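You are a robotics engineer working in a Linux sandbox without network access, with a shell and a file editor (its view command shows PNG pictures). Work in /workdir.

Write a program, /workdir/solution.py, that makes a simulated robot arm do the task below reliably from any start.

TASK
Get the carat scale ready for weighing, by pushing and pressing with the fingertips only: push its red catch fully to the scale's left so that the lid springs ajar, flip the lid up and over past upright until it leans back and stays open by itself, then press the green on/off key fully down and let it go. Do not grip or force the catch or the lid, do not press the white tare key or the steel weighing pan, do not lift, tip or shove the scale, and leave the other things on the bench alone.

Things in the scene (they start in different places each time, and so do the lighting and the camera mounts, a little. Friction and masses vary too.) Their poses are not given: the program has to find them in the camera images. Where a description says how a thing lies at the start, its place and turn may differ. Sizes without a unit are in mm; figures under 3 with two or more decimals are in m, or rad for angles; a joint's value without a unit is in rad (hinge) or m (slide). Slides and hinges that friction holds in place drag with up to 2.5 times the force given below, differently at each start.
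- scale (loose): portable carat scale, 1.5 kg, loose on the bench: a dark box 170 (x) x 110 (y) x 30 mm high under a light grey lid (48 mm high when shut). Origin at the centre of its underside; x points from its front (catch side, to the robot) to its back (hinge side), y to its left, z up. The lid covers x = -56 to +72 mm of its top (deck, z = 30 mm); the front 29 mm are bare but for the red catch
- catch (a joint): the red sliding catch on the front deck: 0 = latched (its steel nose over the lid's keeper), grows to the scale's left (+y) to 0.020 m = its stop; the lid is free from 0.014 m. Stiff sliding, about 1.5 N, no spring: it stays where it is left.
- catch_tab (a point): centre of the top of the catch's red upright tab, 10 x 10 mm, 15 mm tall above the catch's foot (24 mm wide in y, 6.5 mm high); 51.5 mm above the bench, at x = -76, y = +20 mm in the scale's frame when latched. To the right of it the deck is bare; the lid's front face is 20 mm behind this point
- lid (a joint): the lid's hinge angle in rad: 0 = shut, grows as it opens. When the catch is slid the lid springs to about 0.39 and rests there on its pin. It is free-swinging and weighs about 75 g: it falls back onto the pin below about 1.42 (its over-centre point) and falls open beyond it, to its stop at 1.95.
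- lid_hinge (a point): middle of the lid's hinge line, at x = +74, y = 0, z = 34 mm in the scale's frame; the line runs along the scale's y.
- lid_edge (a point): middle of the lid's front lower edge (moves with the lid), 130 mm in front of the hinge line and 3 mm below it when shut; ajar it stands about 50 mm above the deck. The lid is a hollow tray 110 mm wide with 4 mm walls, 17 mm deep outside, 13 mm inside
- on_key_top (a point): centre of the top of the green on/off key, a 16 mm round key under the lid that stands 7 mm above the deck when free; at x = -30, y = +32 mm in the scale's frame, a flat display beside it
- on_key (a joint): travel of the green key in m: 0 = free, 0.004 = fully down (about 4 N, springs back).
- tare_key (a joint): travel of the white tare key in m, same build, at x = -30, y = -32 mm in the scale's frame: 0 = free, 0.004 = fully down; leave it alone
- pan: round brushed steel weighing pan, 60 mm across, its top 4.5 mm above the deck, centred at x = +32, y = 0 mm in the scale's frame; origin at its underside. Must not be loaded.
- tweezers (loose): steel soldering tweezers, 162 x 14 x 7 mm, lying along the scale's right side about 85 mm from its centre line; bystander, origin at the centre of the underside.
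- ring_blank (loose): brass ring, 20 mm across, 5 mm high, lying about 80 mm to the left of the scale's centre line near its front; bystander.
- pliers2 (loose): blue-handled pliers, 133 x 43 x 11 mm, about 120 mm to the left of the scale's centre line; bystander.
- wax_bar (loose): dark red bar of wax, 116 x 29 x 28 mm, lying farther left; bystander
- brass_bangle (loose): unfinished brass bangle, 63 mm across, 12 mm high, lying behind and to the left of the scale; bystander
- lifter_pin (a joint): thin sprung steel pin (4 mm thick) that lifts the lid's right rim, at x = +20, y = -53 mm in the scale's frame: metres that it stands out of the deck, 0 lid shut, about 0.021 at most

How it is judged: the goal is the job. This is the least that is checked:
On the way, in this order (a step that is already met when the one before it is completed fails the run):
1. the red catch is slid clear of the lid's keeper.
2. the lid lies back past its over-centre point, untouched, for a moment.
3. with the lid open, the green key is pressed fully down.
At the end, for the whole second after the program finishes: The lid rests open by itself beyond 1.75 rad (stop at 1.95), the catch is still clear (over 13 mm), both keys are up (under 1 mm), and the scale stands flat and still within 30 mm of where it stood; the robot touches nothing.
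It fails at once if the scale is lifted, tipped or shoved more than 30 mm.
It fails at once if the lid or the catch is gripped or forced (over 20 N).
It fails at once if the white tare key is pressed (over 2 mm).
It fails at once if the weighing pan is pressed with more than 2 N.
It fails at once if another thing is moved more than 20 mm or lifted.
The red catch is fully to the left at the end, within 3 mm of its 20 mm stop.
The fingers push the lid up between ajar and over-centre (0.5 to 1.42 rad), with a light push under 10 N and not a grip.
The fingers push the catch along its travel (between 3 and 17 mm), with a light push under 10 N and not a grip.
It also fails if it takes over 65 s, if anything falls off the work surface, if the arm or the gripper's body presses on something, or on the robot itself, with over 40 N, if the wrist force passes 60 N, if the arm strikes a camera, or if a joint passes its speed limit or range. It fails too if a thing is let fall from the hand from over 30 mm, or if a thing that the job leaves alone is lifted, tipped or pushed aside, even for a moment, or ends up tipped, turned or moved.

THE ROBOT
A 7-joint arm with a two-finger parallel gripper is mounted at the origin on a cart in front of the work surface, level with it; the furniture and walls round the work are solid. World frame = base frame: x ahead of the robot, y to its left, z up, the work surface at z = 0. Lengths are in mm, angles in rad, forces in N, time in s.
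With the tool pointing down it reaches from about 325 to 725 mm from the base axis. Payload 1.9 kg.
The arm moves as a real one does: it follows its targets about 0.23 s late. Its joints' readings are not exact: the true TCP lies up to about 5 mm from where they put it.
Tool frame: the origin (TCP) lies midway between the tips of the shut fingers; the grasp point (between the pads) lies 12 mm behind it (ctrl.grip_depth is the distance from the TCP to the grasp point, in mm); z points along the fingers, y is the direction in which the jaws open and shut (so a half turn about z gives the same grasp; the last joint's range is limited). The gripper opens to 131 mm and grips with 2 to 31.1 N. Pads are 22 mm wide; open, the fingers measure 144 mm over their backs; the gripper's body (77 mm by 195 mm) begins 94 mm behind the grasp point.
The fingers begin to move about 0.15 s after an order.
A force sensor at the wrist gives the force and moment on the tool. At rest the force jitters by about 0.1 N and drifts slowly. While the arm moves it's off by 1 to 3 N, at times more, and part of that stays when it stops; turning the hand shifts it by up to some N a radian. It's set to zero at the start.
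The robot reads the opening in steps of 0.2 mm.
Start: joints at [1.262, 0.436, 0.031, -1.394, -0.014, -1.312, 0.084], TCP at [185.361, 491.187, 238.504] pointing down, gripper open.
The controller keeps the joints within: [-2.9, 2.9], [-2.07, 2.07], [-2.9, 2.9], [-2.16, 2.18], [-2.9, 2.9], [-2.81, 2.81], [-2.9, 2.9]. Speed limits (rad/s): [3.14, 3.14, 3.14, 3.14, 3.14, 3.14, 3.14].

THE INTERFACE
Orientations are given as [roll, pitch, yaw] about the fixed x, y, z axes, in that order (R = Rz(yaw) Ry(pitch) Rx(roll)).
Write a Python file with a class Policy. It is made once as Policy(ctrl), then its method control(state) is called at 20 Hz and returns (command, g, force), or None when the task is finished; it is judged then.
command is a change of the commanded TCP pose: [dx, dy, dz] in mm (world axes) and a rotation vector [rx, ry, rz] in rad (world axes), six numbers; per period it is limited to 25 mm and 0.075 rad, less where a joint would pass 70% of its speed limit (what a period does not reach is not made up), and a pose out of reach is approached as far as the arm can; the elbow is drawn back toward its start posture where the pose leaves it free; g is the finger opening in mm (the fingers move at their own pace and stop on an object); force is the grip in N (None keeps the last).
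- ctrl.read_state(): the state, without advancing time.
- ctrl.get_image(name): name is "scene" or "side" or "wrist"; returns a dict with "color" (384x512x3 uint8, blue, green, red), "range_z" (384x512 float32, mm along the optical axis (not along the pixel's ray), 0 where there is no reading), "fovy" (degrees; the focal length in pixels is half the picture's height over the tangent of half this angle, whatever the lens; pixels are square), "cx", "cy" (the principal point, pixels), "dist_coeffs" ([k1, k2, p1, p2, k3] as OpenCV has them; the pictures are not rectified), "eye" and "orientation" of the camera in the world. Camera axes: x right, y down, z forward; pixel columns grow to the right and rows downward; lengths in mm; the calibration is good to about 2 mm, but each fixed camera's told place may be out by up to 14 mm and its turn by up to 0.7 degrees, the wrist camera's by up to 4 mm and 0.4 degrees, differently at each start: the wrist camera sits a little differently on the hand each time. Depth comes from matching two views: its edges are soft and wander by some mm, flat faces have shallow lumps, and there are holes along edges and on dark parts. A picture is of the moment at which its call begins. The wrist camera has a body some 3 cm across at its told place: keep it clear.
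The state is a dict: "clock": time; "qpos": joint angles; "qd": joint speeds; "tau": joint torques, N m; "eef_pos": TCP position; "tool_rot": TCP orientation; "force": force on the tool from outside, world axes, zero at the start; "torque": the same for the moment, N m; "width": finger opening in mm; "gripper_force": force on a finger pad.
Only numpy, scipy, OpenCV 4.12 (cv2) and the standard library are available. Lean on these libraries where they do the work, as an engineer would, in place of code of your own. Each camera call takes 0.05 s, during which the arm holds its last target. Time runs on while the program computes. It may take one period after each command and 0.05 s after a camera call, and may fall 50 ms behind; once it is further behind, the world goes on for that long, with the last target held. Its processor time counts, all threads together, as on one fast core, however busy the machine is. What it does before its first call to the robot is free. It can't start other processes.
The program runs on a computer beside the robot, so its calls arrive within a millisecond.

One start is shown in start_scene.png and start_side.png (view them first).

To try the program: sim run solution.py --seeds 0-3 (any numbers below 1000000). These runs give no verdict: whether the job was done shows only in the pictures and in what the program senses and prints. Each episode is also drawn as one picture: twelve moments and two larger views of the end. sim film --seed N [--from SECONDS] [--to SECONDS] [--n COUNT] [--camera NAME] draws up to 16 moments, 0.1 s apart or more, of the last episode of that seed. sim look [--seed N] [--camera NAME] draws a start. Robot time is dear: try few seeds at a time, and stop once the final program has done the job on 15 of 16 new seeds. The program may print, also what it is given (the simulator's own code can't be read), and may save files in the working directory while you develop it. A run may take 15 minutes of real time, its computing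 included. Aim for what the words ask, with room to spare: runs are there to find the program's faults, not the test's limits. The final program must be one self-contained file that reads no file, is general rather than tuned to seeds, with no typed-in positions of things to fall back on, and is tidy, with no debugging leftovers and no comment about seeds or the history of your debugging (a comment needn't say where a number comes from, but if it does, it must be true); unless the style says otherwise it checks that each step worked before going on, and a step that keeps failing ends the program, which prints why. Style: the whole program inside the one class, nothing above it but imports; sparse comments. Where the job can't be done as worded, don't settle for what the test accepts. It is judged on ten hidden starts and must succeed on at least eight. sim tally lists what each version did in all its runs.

View /workdir/start_scene.png

View /workdir/start_side.png

```bash
cd /workdir; ls -la; sim --help; sim run --help; sim film --help; sim look --help; nproc; python3 -c "import cv2,scipy,numpy;print(cv2.__version__,scipy.__version__,numpy.__version__)"
```

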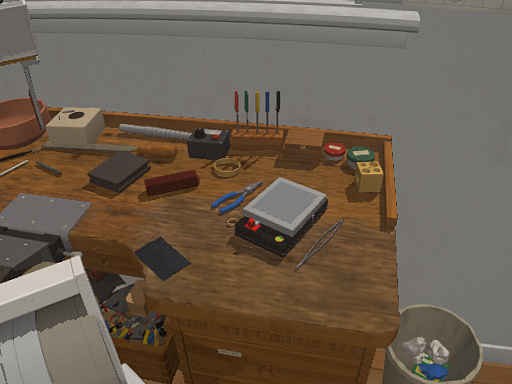

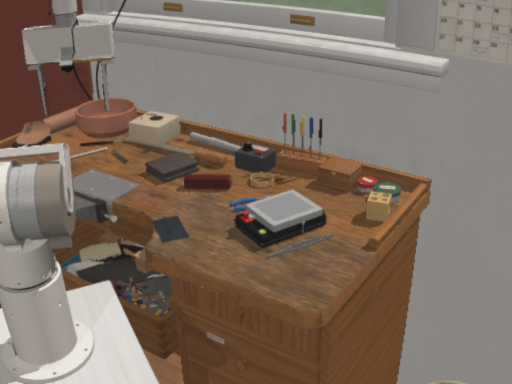

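```text
total 576
drwxr-xr-x  3 agent agent   4096 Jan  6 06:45 .
drwxr-xr-x 23 root  root    4096 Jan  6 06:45 ..
drwxr-xr-x  2 agent agent   4096 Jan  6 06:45 pics
-rw-r--r--  1 agent agent 314822 Jan  1  1970 start_scene.png
-rw-r--r--  1 agent agent 260569 Jan  1  1970 start_side.png
usage: sim [-h] {run,look,film,tally} ...

positional arguments:
  {run,look,film,tally}

options:
  -h, --help            show this help message and exit
usage: sim run [-h] [--seeds SEEDS] [--film] program

positional arguments:
  program

options:
  -h, --help     show this help message and exit
  --seeds SEEDS
  --film
usage: sim film [-h] [--seed SEED] [--from START] [--to STOP] [--n N]
                [--camera CAMERA]

options:
  -h, --help       show this help message and exit
  --seed SEED
  --from START
  --to STOP
  --n N
  --camera CAMERA
usage: sim look [-h] [--seed SEED] [--camera CAMERA]

options:
  -h, --help       show this help message and exit
  --seed SEED
  --camera CAMERA
4
4.12.0 1.16.1 2.3.5
```

```bash
cd /workdir; for s in 1 2 3 4 5 6; do sim look --seed $s --camera scene; done; sim look --seed 1 --camera wrist; ls pics
```

```text
picture: /workdir/pics/look_1.png
picture: /workdir/pics/look_2.png
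picture: /workdir/pics/look_3.png
picture: /workdir/pics/look_4.png
picture: /workdir/pics/look_5.png
picture: /workdir/pics/look_6.png
picture: /workdir/pics/look_7.png
look_1.png
look_2.png
look_3.png
look_4.png
look_5.png
look_6.png
look_7.png
```

```bash
cd /workdir; python3 -c "
import cv2,numpy as np
im=[cv2.imread(f'pics/look_{i}.png') for i in range(1,8)]
print([i.shape for i in im])
cv2.imwrite('m.png',np.vstack([np.hstack(im[:3]),np.hstack(im[3:6])]))"
```

View /workdir/m.png

View /workdir/pics/look_7.png

```text
[(384, 512, 3), (384, 512, 3), (384, 512, 3), (384, 512, 3), (384, 512, 3), (384, 512, 3), (384, 512, 3)]
```

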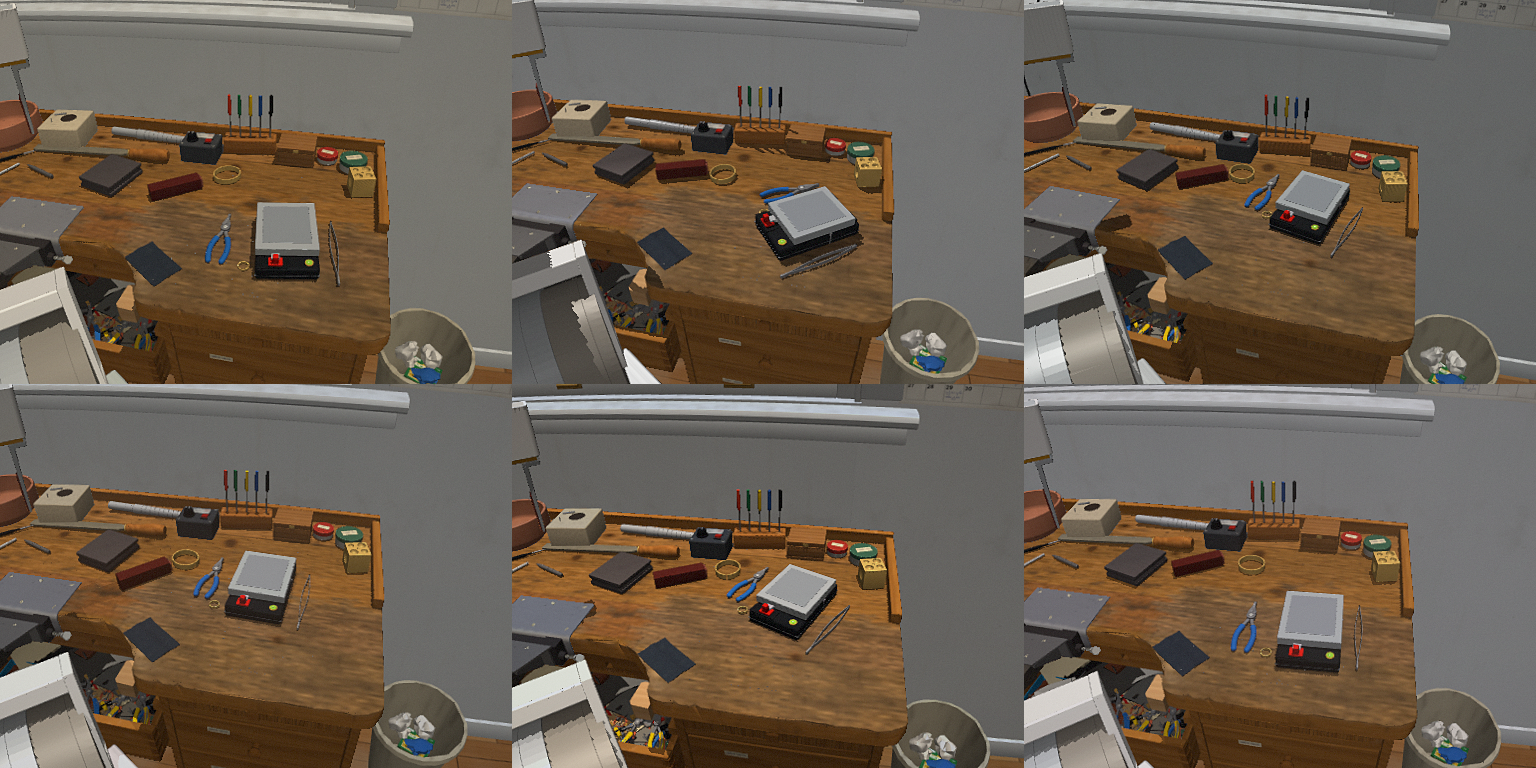

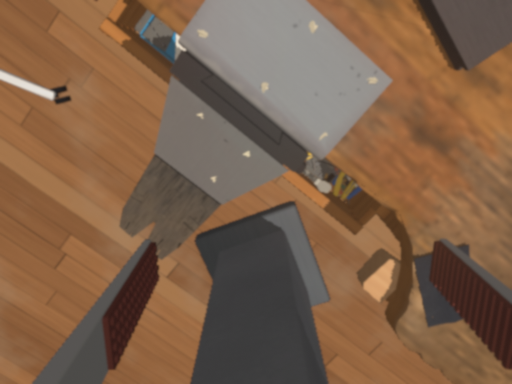

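```bash
cd /workdir; mkdir -p d; cat > p1.py <<'E'
import numpy as np, pickle
class Policy:
    def __init__(s,ctrl):
        s.c=ctrl; s.n=0; s.log=[]
        print([a for a in dir(ctrl) if not a.startswith('_')], ctrl.grip_depth)
    def control(s,st):
        s.n+=1
        if s.n in(1,40):
            s.log.append((st,{k:s.c.get_image(k) for k in('scene','side','wrist')}))
            print(st)
            for k,v in s.log[-1][1].items(): print(k,{a:b for a,b in v.items() if a not in('color','range_z')})
        if s.n==41:
            pickle.dump(s.log,open('/workdir/d/p1.pkl','wb')); return None
        return [0]*6,0,10
E
sim run p1.py --seeds 2
```

```text
seed 2: ran (3.6 s)
  peaks (forces smoothed over 0.04 s; joint_speed as a share of its limit): {'wrist_N': 0.21, 'joint_speed': 0.0}
  printed:
    ['MotionError', 'get_image', 'grip_depth', 'read_state'] 11.5
    {'clock': 0.0, 'qpos': array([ 1.26171311,  0.44492694,  0.03278955, -1.40001005, -0.01184256,
           -1.31241222,  0.08369875]), 'qd': array([ 8.79157920e-04, -8.94988644e-03, -1.38789069e-03,  4.33429848e-03,
           -1.75679420e-03, -2.50982502e-05, -1.20124056e-05]), 'tau': array([-9.06605518e-02, -2.44750828e+01, -1.64096733e+00,  8.80100437e+00,
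           -6.33355109e-01,  1.05873658e-02, -1.54908324e-03]), 'eef_pos': array([183.24063197, 488.65277146, 231.40158721]), 'tool_rot': array([-3.14019023,  0.0156929 ,  1.21084916]), 'force': array([0., 0., 0.]), 'torque': array([ 0.0007072 ,  0.00368953, -0.00200945]), 'gripper_force': 0.0, 'width': 131.219}
    scene {'fovy': 47.677658583314766, 'cx': 260.9167732903908, 'cy': 189.5977828321925, 'dist_coeffs': array([-0.10603422,  0.        ,  0.        ,  0.        ,  0.        ]), 'eye': array([  15.97504436, -240.54736302,  561.85652034]), 'orientation': array([-2.21080677e+00,  2.18048562e-03, -8.45474721e-01])}
    side {'fovy': 35.22696289960003, 'cx': 267.1075956112316, 'cy': 193.22943513463093, 'dist_coeffs': array([-0.23883295,  0.        ,  0.        ,  0.        ,  0.        ]), 'eye': array([ 2.37139960e-01, -8.25066832e+02,  6.55277316e+02]), 'orientation': array([-2.01582875,  0.014666  , -0.48434084])}
    wrist {'fovy': 51.254713933557746, 'cx': 256.8545061493475, 'cy': 192.45152077815217, 'dist_coeffs': array([0.01727007, 0.        , 0.        , 0.        , 0.        ]), 'eye': array([193.85507455, 577.31282776, 408.69728595]), 'orientation': array([ 2.84256208e+00,  1.91846792e-03, -3.59837120e-01])}
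    {'clock': 2.1, 'qpos': array([ 1.26170088,  0.44480831,  0.03275296, -1.39995521, -0.01187179,
           -1.31241815,  0.08369956]), 'qd': array([-0.00121015,  0.00059919,  0.00043597,  0.00069071,  0.00034186,
            0.0013292 , -0.00184551]), 'tau': array([-7.33464473e-02, -2.44749133e+01, -1.63415352e+00,  8.79823842e+00,
           -6.48350760e-01,  5.57715106e-03,  1.27250826e-02]), 'eef_pos': array([183.28005451, 488.6659036 , 231.48479799]), 'tool_rot': array([-3.14022406,  0.0155225 ,  1.21080971]), 'force': array([ 0.14582743, -0.16972124,  0.16570981]), 'torque': array([-0.00490898, -0.00402429, -0.0030304 ]), 'gripper_force': 0.0, 'width': 0.45300000000000007}
    scene {'fovy': 47.677658583314766, 'cx': 260.9167732903908, 'cy': 189.5977828321925, 'dist_coeffs': array([-0.10603422,  0.        ,  0.        ,  0.        ,  0.        ]), 'eye': array([  15.97504436, -240.54736302,  561.85652034]), 'orientation': array([-2.21080677e+00,  2.18048562e-03, -8.45474721e-01])}
    side {'fovy': 35.22696289960003, 'cx': 267.1075956112316, 'cy': 193.22943513463093, 'dist_coeffs': array([-0.23883295,  0.        ,  0.        ,  0.        ,  0.        ]), 'eye': array([ 2.37139960e-01, -8.25066832e+02,  6.55277316e+02]), 'orientation': array([-2.01582875,  0.014666  , -0.48434084])}
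    wrist {'fovy': 51.254713933557746, 'cx': 256.8545061493475, 'cy': 192.45152077815217, 'dist_coeffs': array([0.01727007, 0.        , 0.        , 0.        , 0.        ]), 'eye': array([193.84928943, 577.31658774, 408.70586378]), 'orientation': array([ 2.84258030e+00,  1.92112763e-03, -3.59825412e-01])}
seed 2 drawn, picture: /workdir/pics/film_1_2.png
1 run
```

```bash
cd /workdir; cat > u.py <<'E'
import numpy as np,cv2,pickle
from scipy.spatial.transform import Rotation as Ro
def R(r): return Ro.from_euler('xyz',r).as_matrix()
def cloud(im):
    h,w=im['range_z'].shape; f=h/2/np.tan(np.radians(im['fovy'])/2)
    K=np.array([[f,0,im['cx']],[0,f,im['cy']],[0,0,1]])
    uv=np.stack(np.meshgrid(np.arange(w),np.arange(h)),-1).astype(np.float32).reshape(-1,1,2)
    n=cv2.undistortPoints(uv,K,np.array(im['dist_coeffs'])).reshape(h,w,2)
    p=np.dstack([n,np.ones((h,w))])*im['range_z'][...,None]
    return p@R(im['orientation']).T+im['eye']
def dv(z,a,b):
    o=cv2.applyColorMap(np.clip((z-a)/(b-a)*255,0,255).astype(np.uint8),cv2.COLORMAP_TURBO); return o
E
python3 -c "
from u import *
L=pickle.load(open('d/p1.pkl','rb'))
st,I=L[1]
T=R(st['tool_rot']);w=I['wrist']
print(T.T@(w['eye']-st['eef_pos']));print(T.T@R(w['orientation']))
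rows=[]
for im in (I['scene'],L[0][1]['wrist'],w):
    P=cloud(im);d=dv(P[...,2],-20,80) if im is I['scene'] else dv(im['range_z'],100,500);d[im['range_z']==0]=0
    rows.append(np.vstack([im['color'],d]))
cv2.imwrite('m.png',np.hstack(rows))
P=cloud(I['scene']);print(P[215,300],P[222,257],P[280,250])
P=(cloud(w)-st['eef_pos'])@T
m=(w['range_z']>0)&(w['range_z']<250)
Q=P[m]
for z in range(-100,10,5):
    q=Q[(Q[:,2]>=z)&(Q[:,2]<z+5)]
    if len(q): print(z,len(q),np.percentile(q[:,0],[2,50,98]).round(1),np.percentile(q[:,1],[2,50,98]).round(1))
"
```

View /workdir/m.png

View /workdir/pics/film_1_2.png

```text
[  83.93020099  -21.58081293 -178.51596165]
[[ 1.90999981e-04 -9.60085035e-01 -2.79708221e-01]
 [ 9.99999831e-01  3.37161192e-04 -4.74435344e-04]
 [ 5.49805031e-04 -2.79708083e-01  9.60084937e-01]]
[521.95975426 113.29958494  46.67576032] [463.681611   167.52547151  36.49759478] [376.90808252 105.9772021   -2.73366716]
-95 470 [6.8 8.4 9.4] [-9.7 -3.8  8.3]
-90 703 [3.  8.1 9.2] [-10.    2.2   8.6]
-85 711 [-0.8  8.1  9.4] [-10.2   2.3   8.9]
-80 656 [-4.5  8.1  9.2] [-10.1   2.4   9.1]
-75 592 [-8.2  7.4  9. ] [-9.8  2.6  9.2]
-70 711 [-9.8  6.1  8.9] [-9.3  2.1  8.1]
-65 894 [-9.8  6.9  9. ] [-9.1  0.4  7.9]
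-60 462 [-16.6   8.2   9.2] [-9.  -0.9  8.6]
-55 368 [-18.2   8.    9.2] [-8.9 -1.2  9.7]
-50 331 [-14.    7.9   8.9] [-8.7 -0.9 10.3]
-45 283 [-8.3  7.9  8.9] [-8.4 -1.   8.5]
-40 280 [-12.4   7.7   8.8] [-8.  -1.4 12.9]
-35 234 [-9.1  8.   8.9] [-7.8 -0.5 12. ]
-30 190 [-32.3   7.8   8.8] [-7.6 -2.  13.7]
-25 203 [-32.5   7.4   8.8] [-7.5 -1.6 15.9]
-20 177 [-34.7   7.4   8.6] [-7.3 -0.8  7. ]
-15 137 [-27.1   7.7   8.6] [-7.  -0.8 13.4]
-10 90 [-20.    7.4   8.4] [-6.8 -1.4  6.2]
-5 40 [-39.9   5.5   7.5] [-6.5 -0.5 19.6]
0 26 [-47.7   1.5   5.6] [-6.4 -3.9 26.2]
5 15 [-29.6   0.5   3.7] [-5.9  0.1 20.1]
```

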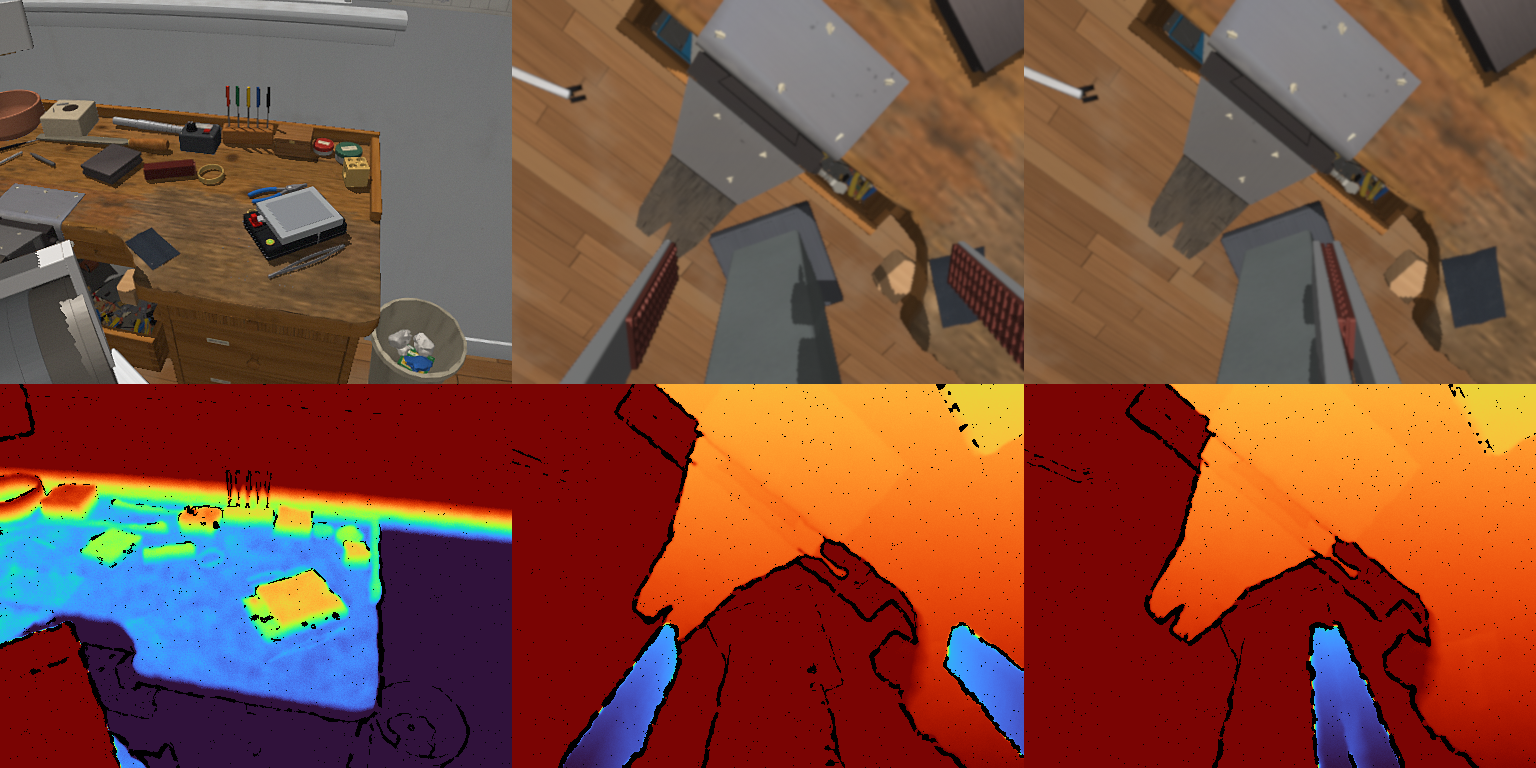

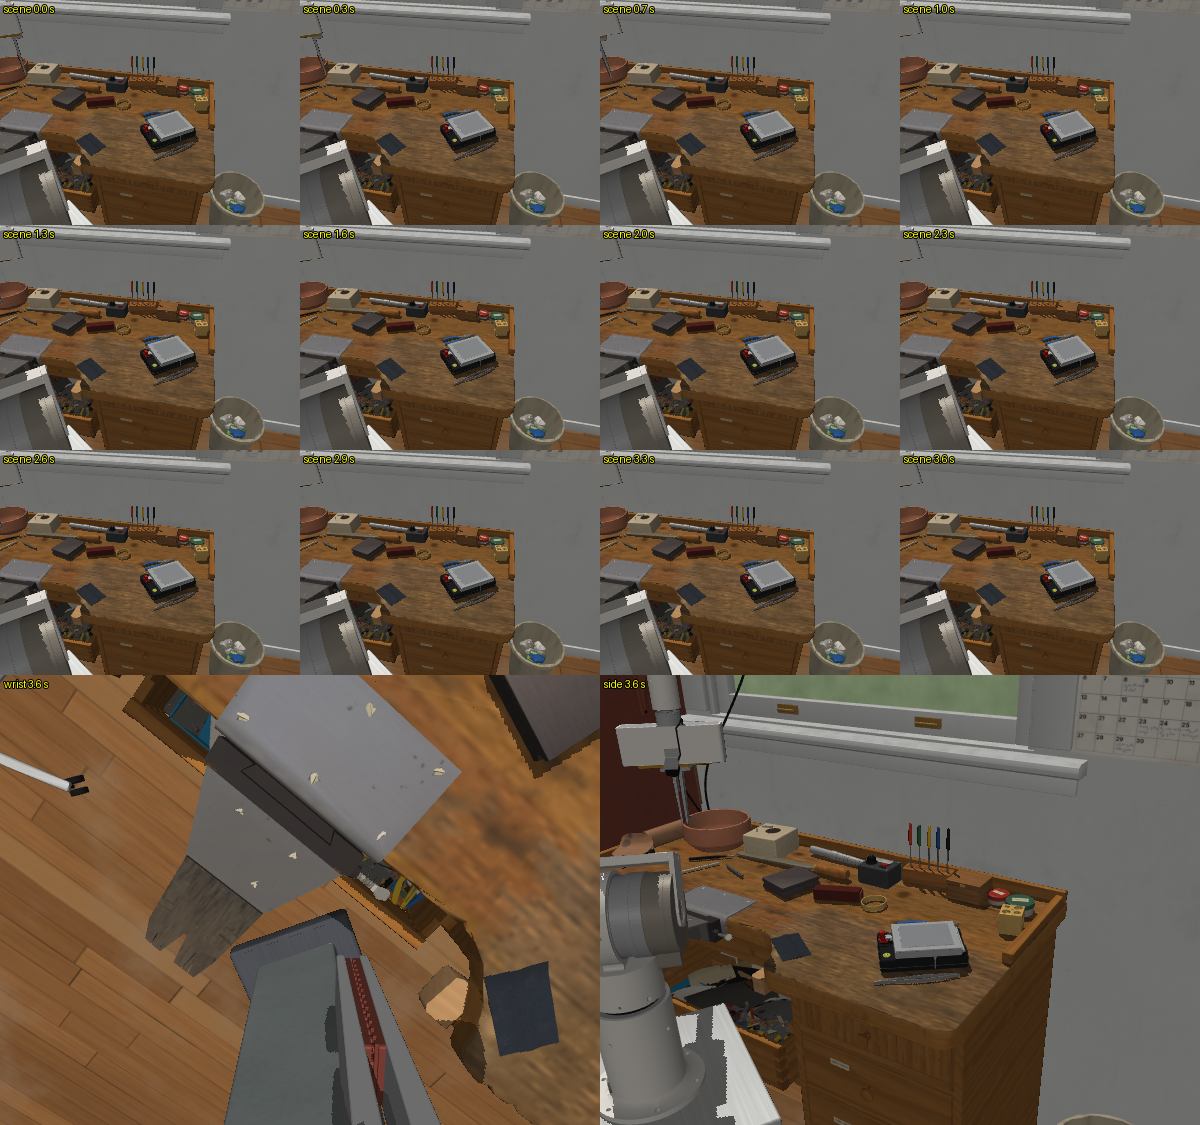

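```bash
cd /workdir; cat > p2.py <<'E'
import numpy as np, pickle, cv2, time
from scipy.spatial.transform import Rotation as Ro
class Policy:
    def __init__(s,ctrl):
        s.c=ctrl; s.log=[]; s.im=[]; s.g=131; s.gen=s.run()
    def control(s,st):
        s.st=st
        try: d=next(s.gen)
        except StopIteration:
            pickle.dump((s.log,s.im),open('/workdir/d/p2_%d.pkl'%int(s.o[0]*10),'wb')); return None
        s.log.append((st,s.p.copy(),s.r.as_rotvec()))
        return d,s.g,25
    def cloud(s,im):
        h,w=im['range_z'].shape; f=h/2/np.tan(np.radians(im['fovy'])/2)
        K=np.array([[f,0,im['cx']],[0,f,im['cy']],[0,0,1]])
        uv=np.stack(np.meshgrid(np.arange(w),np.arange(h)),-1).astype(np.float32).reshape(-1,1,2)
        n=cv2.undistortPoints(uv,K,np.array(im['dist_coeffs'])).reshape(h,w,2)
        return (np.dstack([n,np.ones((h,w))])*im['range_z'][...,None])@Ro.from_euler('xyz',im['orientation']).as_matrix().T+im['eye']
    def snap(s,n='wrist'):
        im=s.c.get_image(n); s.im.append((n,s.st,im)); return im
    def move(s,p,r,v=250,w=.8,wait=12):
        p0,r0=s.p,s.r; dr=(r*r0.inv()).as_rotvec()
        n=int(max(np.linalg.norm(p-p0)/v,np.linalg.norm(dr)/w,.2)*1.5*20)+1
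        for i in range(1,n+1):
            t=i/n;t=t*t*(3-2*t)
            q=p0+(p-p0)*t; rr=Ro.from_rotvec(dr*t)*r0
            d=np.r_[q-s.p,(rr*s.r.inv()).as_rotvec()]; s.p,s.r=q,rr
            yield d
        for i in range(wait): yield np.zeros(6)
        print(round(s.st['clock'],2),'err',(s.st['eef_pos']-s.p).round(2),(Ro.from_euler('xyz',s.st['tool_rot'])*s.r.inv()).as_rotvec().round(4),s.st['qpos'].round(2),s.st['force'].round(2))
    def run(s):
        s.p=s.st['eef_pos'].copy(); s.r=Ro.from_euler('xyz',s.st['tool_rot'])
        im=s.snap('scene'); s.snap('side'); P=s.cloud(im); hsv=cv2.cvtColor(im['color'],cv2.COLOR_BGR2HSV)
        ok=im['range_z']>0
        z0=np.median(P[...,2][ok&(abs(P[...,2])<25)&(hsv[...,1]>90)])
        m=ok&(abs(P[...,2]-z0-48)<9)&(hsv[...,1]<60)&(hsv[...,2]>70)
        red=ok&((hsv[...,0]<6)|(hsv[...,0]>174))&(hsv[...,1]>160)&(hsv[...,2]>90)&(abs(P[...,2]-z0-42)<20)
        n,lab,stt,_=cv2.connectedComponentsWithStats(cv2.morphologyEx(m.astype(np.uint8),cv2.MORPH_OPEN,np.ones((3,3))))
        best=None
        for i in range(1,n):
            if stt[i,4]<400: continue
            c,sz,a=cv2.minAreaRect(P[lab==i][:,:2].astype(np.float32)); q=P[red][:,:2]-c; q=q[np.linalg.norm(q,axis=1)<110]
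            print(c,sz,a,len(q))
            if abs(max(sz)-128)<25 and abs(min(sz)-110)<25 and len(q)>8:
                t=np.median(q,0); y=np.arctan2(-t[1],-t[0])+np.arctan2(20,84); a=np.radians(a)
                y=a+np.round((y-a)/(np.pi/2))*np.pi/2; best=c,y
        c,y=best; S=Ro.from_euler('z',y); s.o=np.r_[c,0]-S.apply([8,0,0]); print('scale',s.o,np.degrees(y),z0)
        D=S*Ro.from_euler('x',np.pi); W=lambda *a:s.o+S.apply(a)
        yield from s.move(W(-30,-21,140),D); s.snap()
        s.g=0
        yield from s.move(W(-80,0,90),D,wait=25); s.snap(); s.snap('side')
        yield from s.move(W(-60,-20,130),S*Ro.from_euler('y',-.35)*Ro.from_euler('x',np.pi)); s.snap()
        yield from s.move(W(-40,-50,130),S*Ro.from_euler('x',np.pi+.6)); s.snap(); s.snap('side');s.snap('scene')
E
sim run p2.py --seeds 1-2; ls d
```

```text
seed 1: ran (10.35 s)
  peaks (forces smoothed over 0.04 s; joint_speed as a share of its limit): {'wrist_N': 0.7, 'joint_speed': 0.33}
  printed:
    (600.4755859375, 758.3253173828125) (44.909664154052734, 580.2835083007812) 30.604650497436523 0
    (963.7218017578125, 159.6803436279297) (24.89167594909668, 594.2875366210938) 31.261837005615234 0
    (520.0528564453125, 138.1645050048828) (147.01136779785156, 108.93838500976562) 40.27140808105469 124
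    scale [513.94892846 132.99323213   0.        ] 40.27140808105469 -3.7872412865584693
    3.8 err [2.14 2.79 7.01] [ 0.009  -0.0124 -0.0004] [ 0.35  0.53 -0.13 -1.55  0.08 -1.06 -0.5 ] [-2.26 -0.7  -0.17]
    5.55 err [2.13 2.53 7.12] [ 0.0091 -0.0129 -0.0009] [ 0.34  0.48 -0.11 -1.79  0.08 -0.86 -0.51] [-2.4  -0.91  0.28]
    6.95 err [1.98 2.7  7.  ] [ 0.0089 -0.0119 -0.0007] [ 0.12  0.3  -0.02 -1.95  0.37 -0.61 -0.88] [-3.38 -1.5  -1.16]
    8.9 err [2.13 2.63 6.94] [ 0.0067 -0.011  -0.0096] [-0.19  0.8   0.23 -1.16  0.29 -1.58 -0.75] [-1.72 -1.99 -3.11]
seed 2: ran (10.3 s)
  peaks (forces smoothed over 0.04 s; joint_speed as a share of its limit): {'wrist_N': 0.81, 'joint_speed': 0.57}
  printed:
    (586.3746337890625, 765.9398193359375) (44.55478286743164, 571.9324340820312) 29.77466583251953 0
    (853.9199829101562, 336.0859375) (18.723264694213867, 204.35546875) 31.457382202148438 19
    (1007.5643310546875, 70.65692138671875) (13.782699584960938, 401.91705322265625) 30.175289154052734 0
    (531.3554077148438, 129.28463745117188) (120.04759979248047, 141.9224853515625) 66.24665069580078 60
    scale [524.03310424 132.50703901   0.        ] -23.75334930419921 -1.4221991320506504
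    3.75 err [2.18 2.8  7.13] [-0.0075 -0.0139 -0.0004] [ 0.5   0.54 -0.24 -1.55  0.13 -1.05  0.64] [-2.59 -0.96  0.38]
    5.5 err [2.14 2.5  7.11] [-0.0076 -0.0138 -0.0009] [ 0.55  0.54 -0.15 -1.71  0.08 -0.89  0.78] [-2.46 -0.94  0.12]
    6.9 err [2.21 2.39 7.04] [-0.0069 -0.0133 -0.0019] [ 0.9   0.44 -0.4  -1.93 -0.23 -0.6   1.14] [-2.78 -0.72  0.  ]
    8.85 err [2.1  2.5  7.16] [-0.0075 -0.0114 -0.0092] [-0.19  0.35  0.1  -1.96  0.79 -0.78 -0.24] [-2.68 -1.19 -1.05]
seed 1 drawn, picture: /workdir/pics/film_3_1.png
seed 2 drawn, picture: /workdir/pics/film_3_2.png
2 run
p1.pkl
p2_5139.pkl
p2_5240.pkl
```

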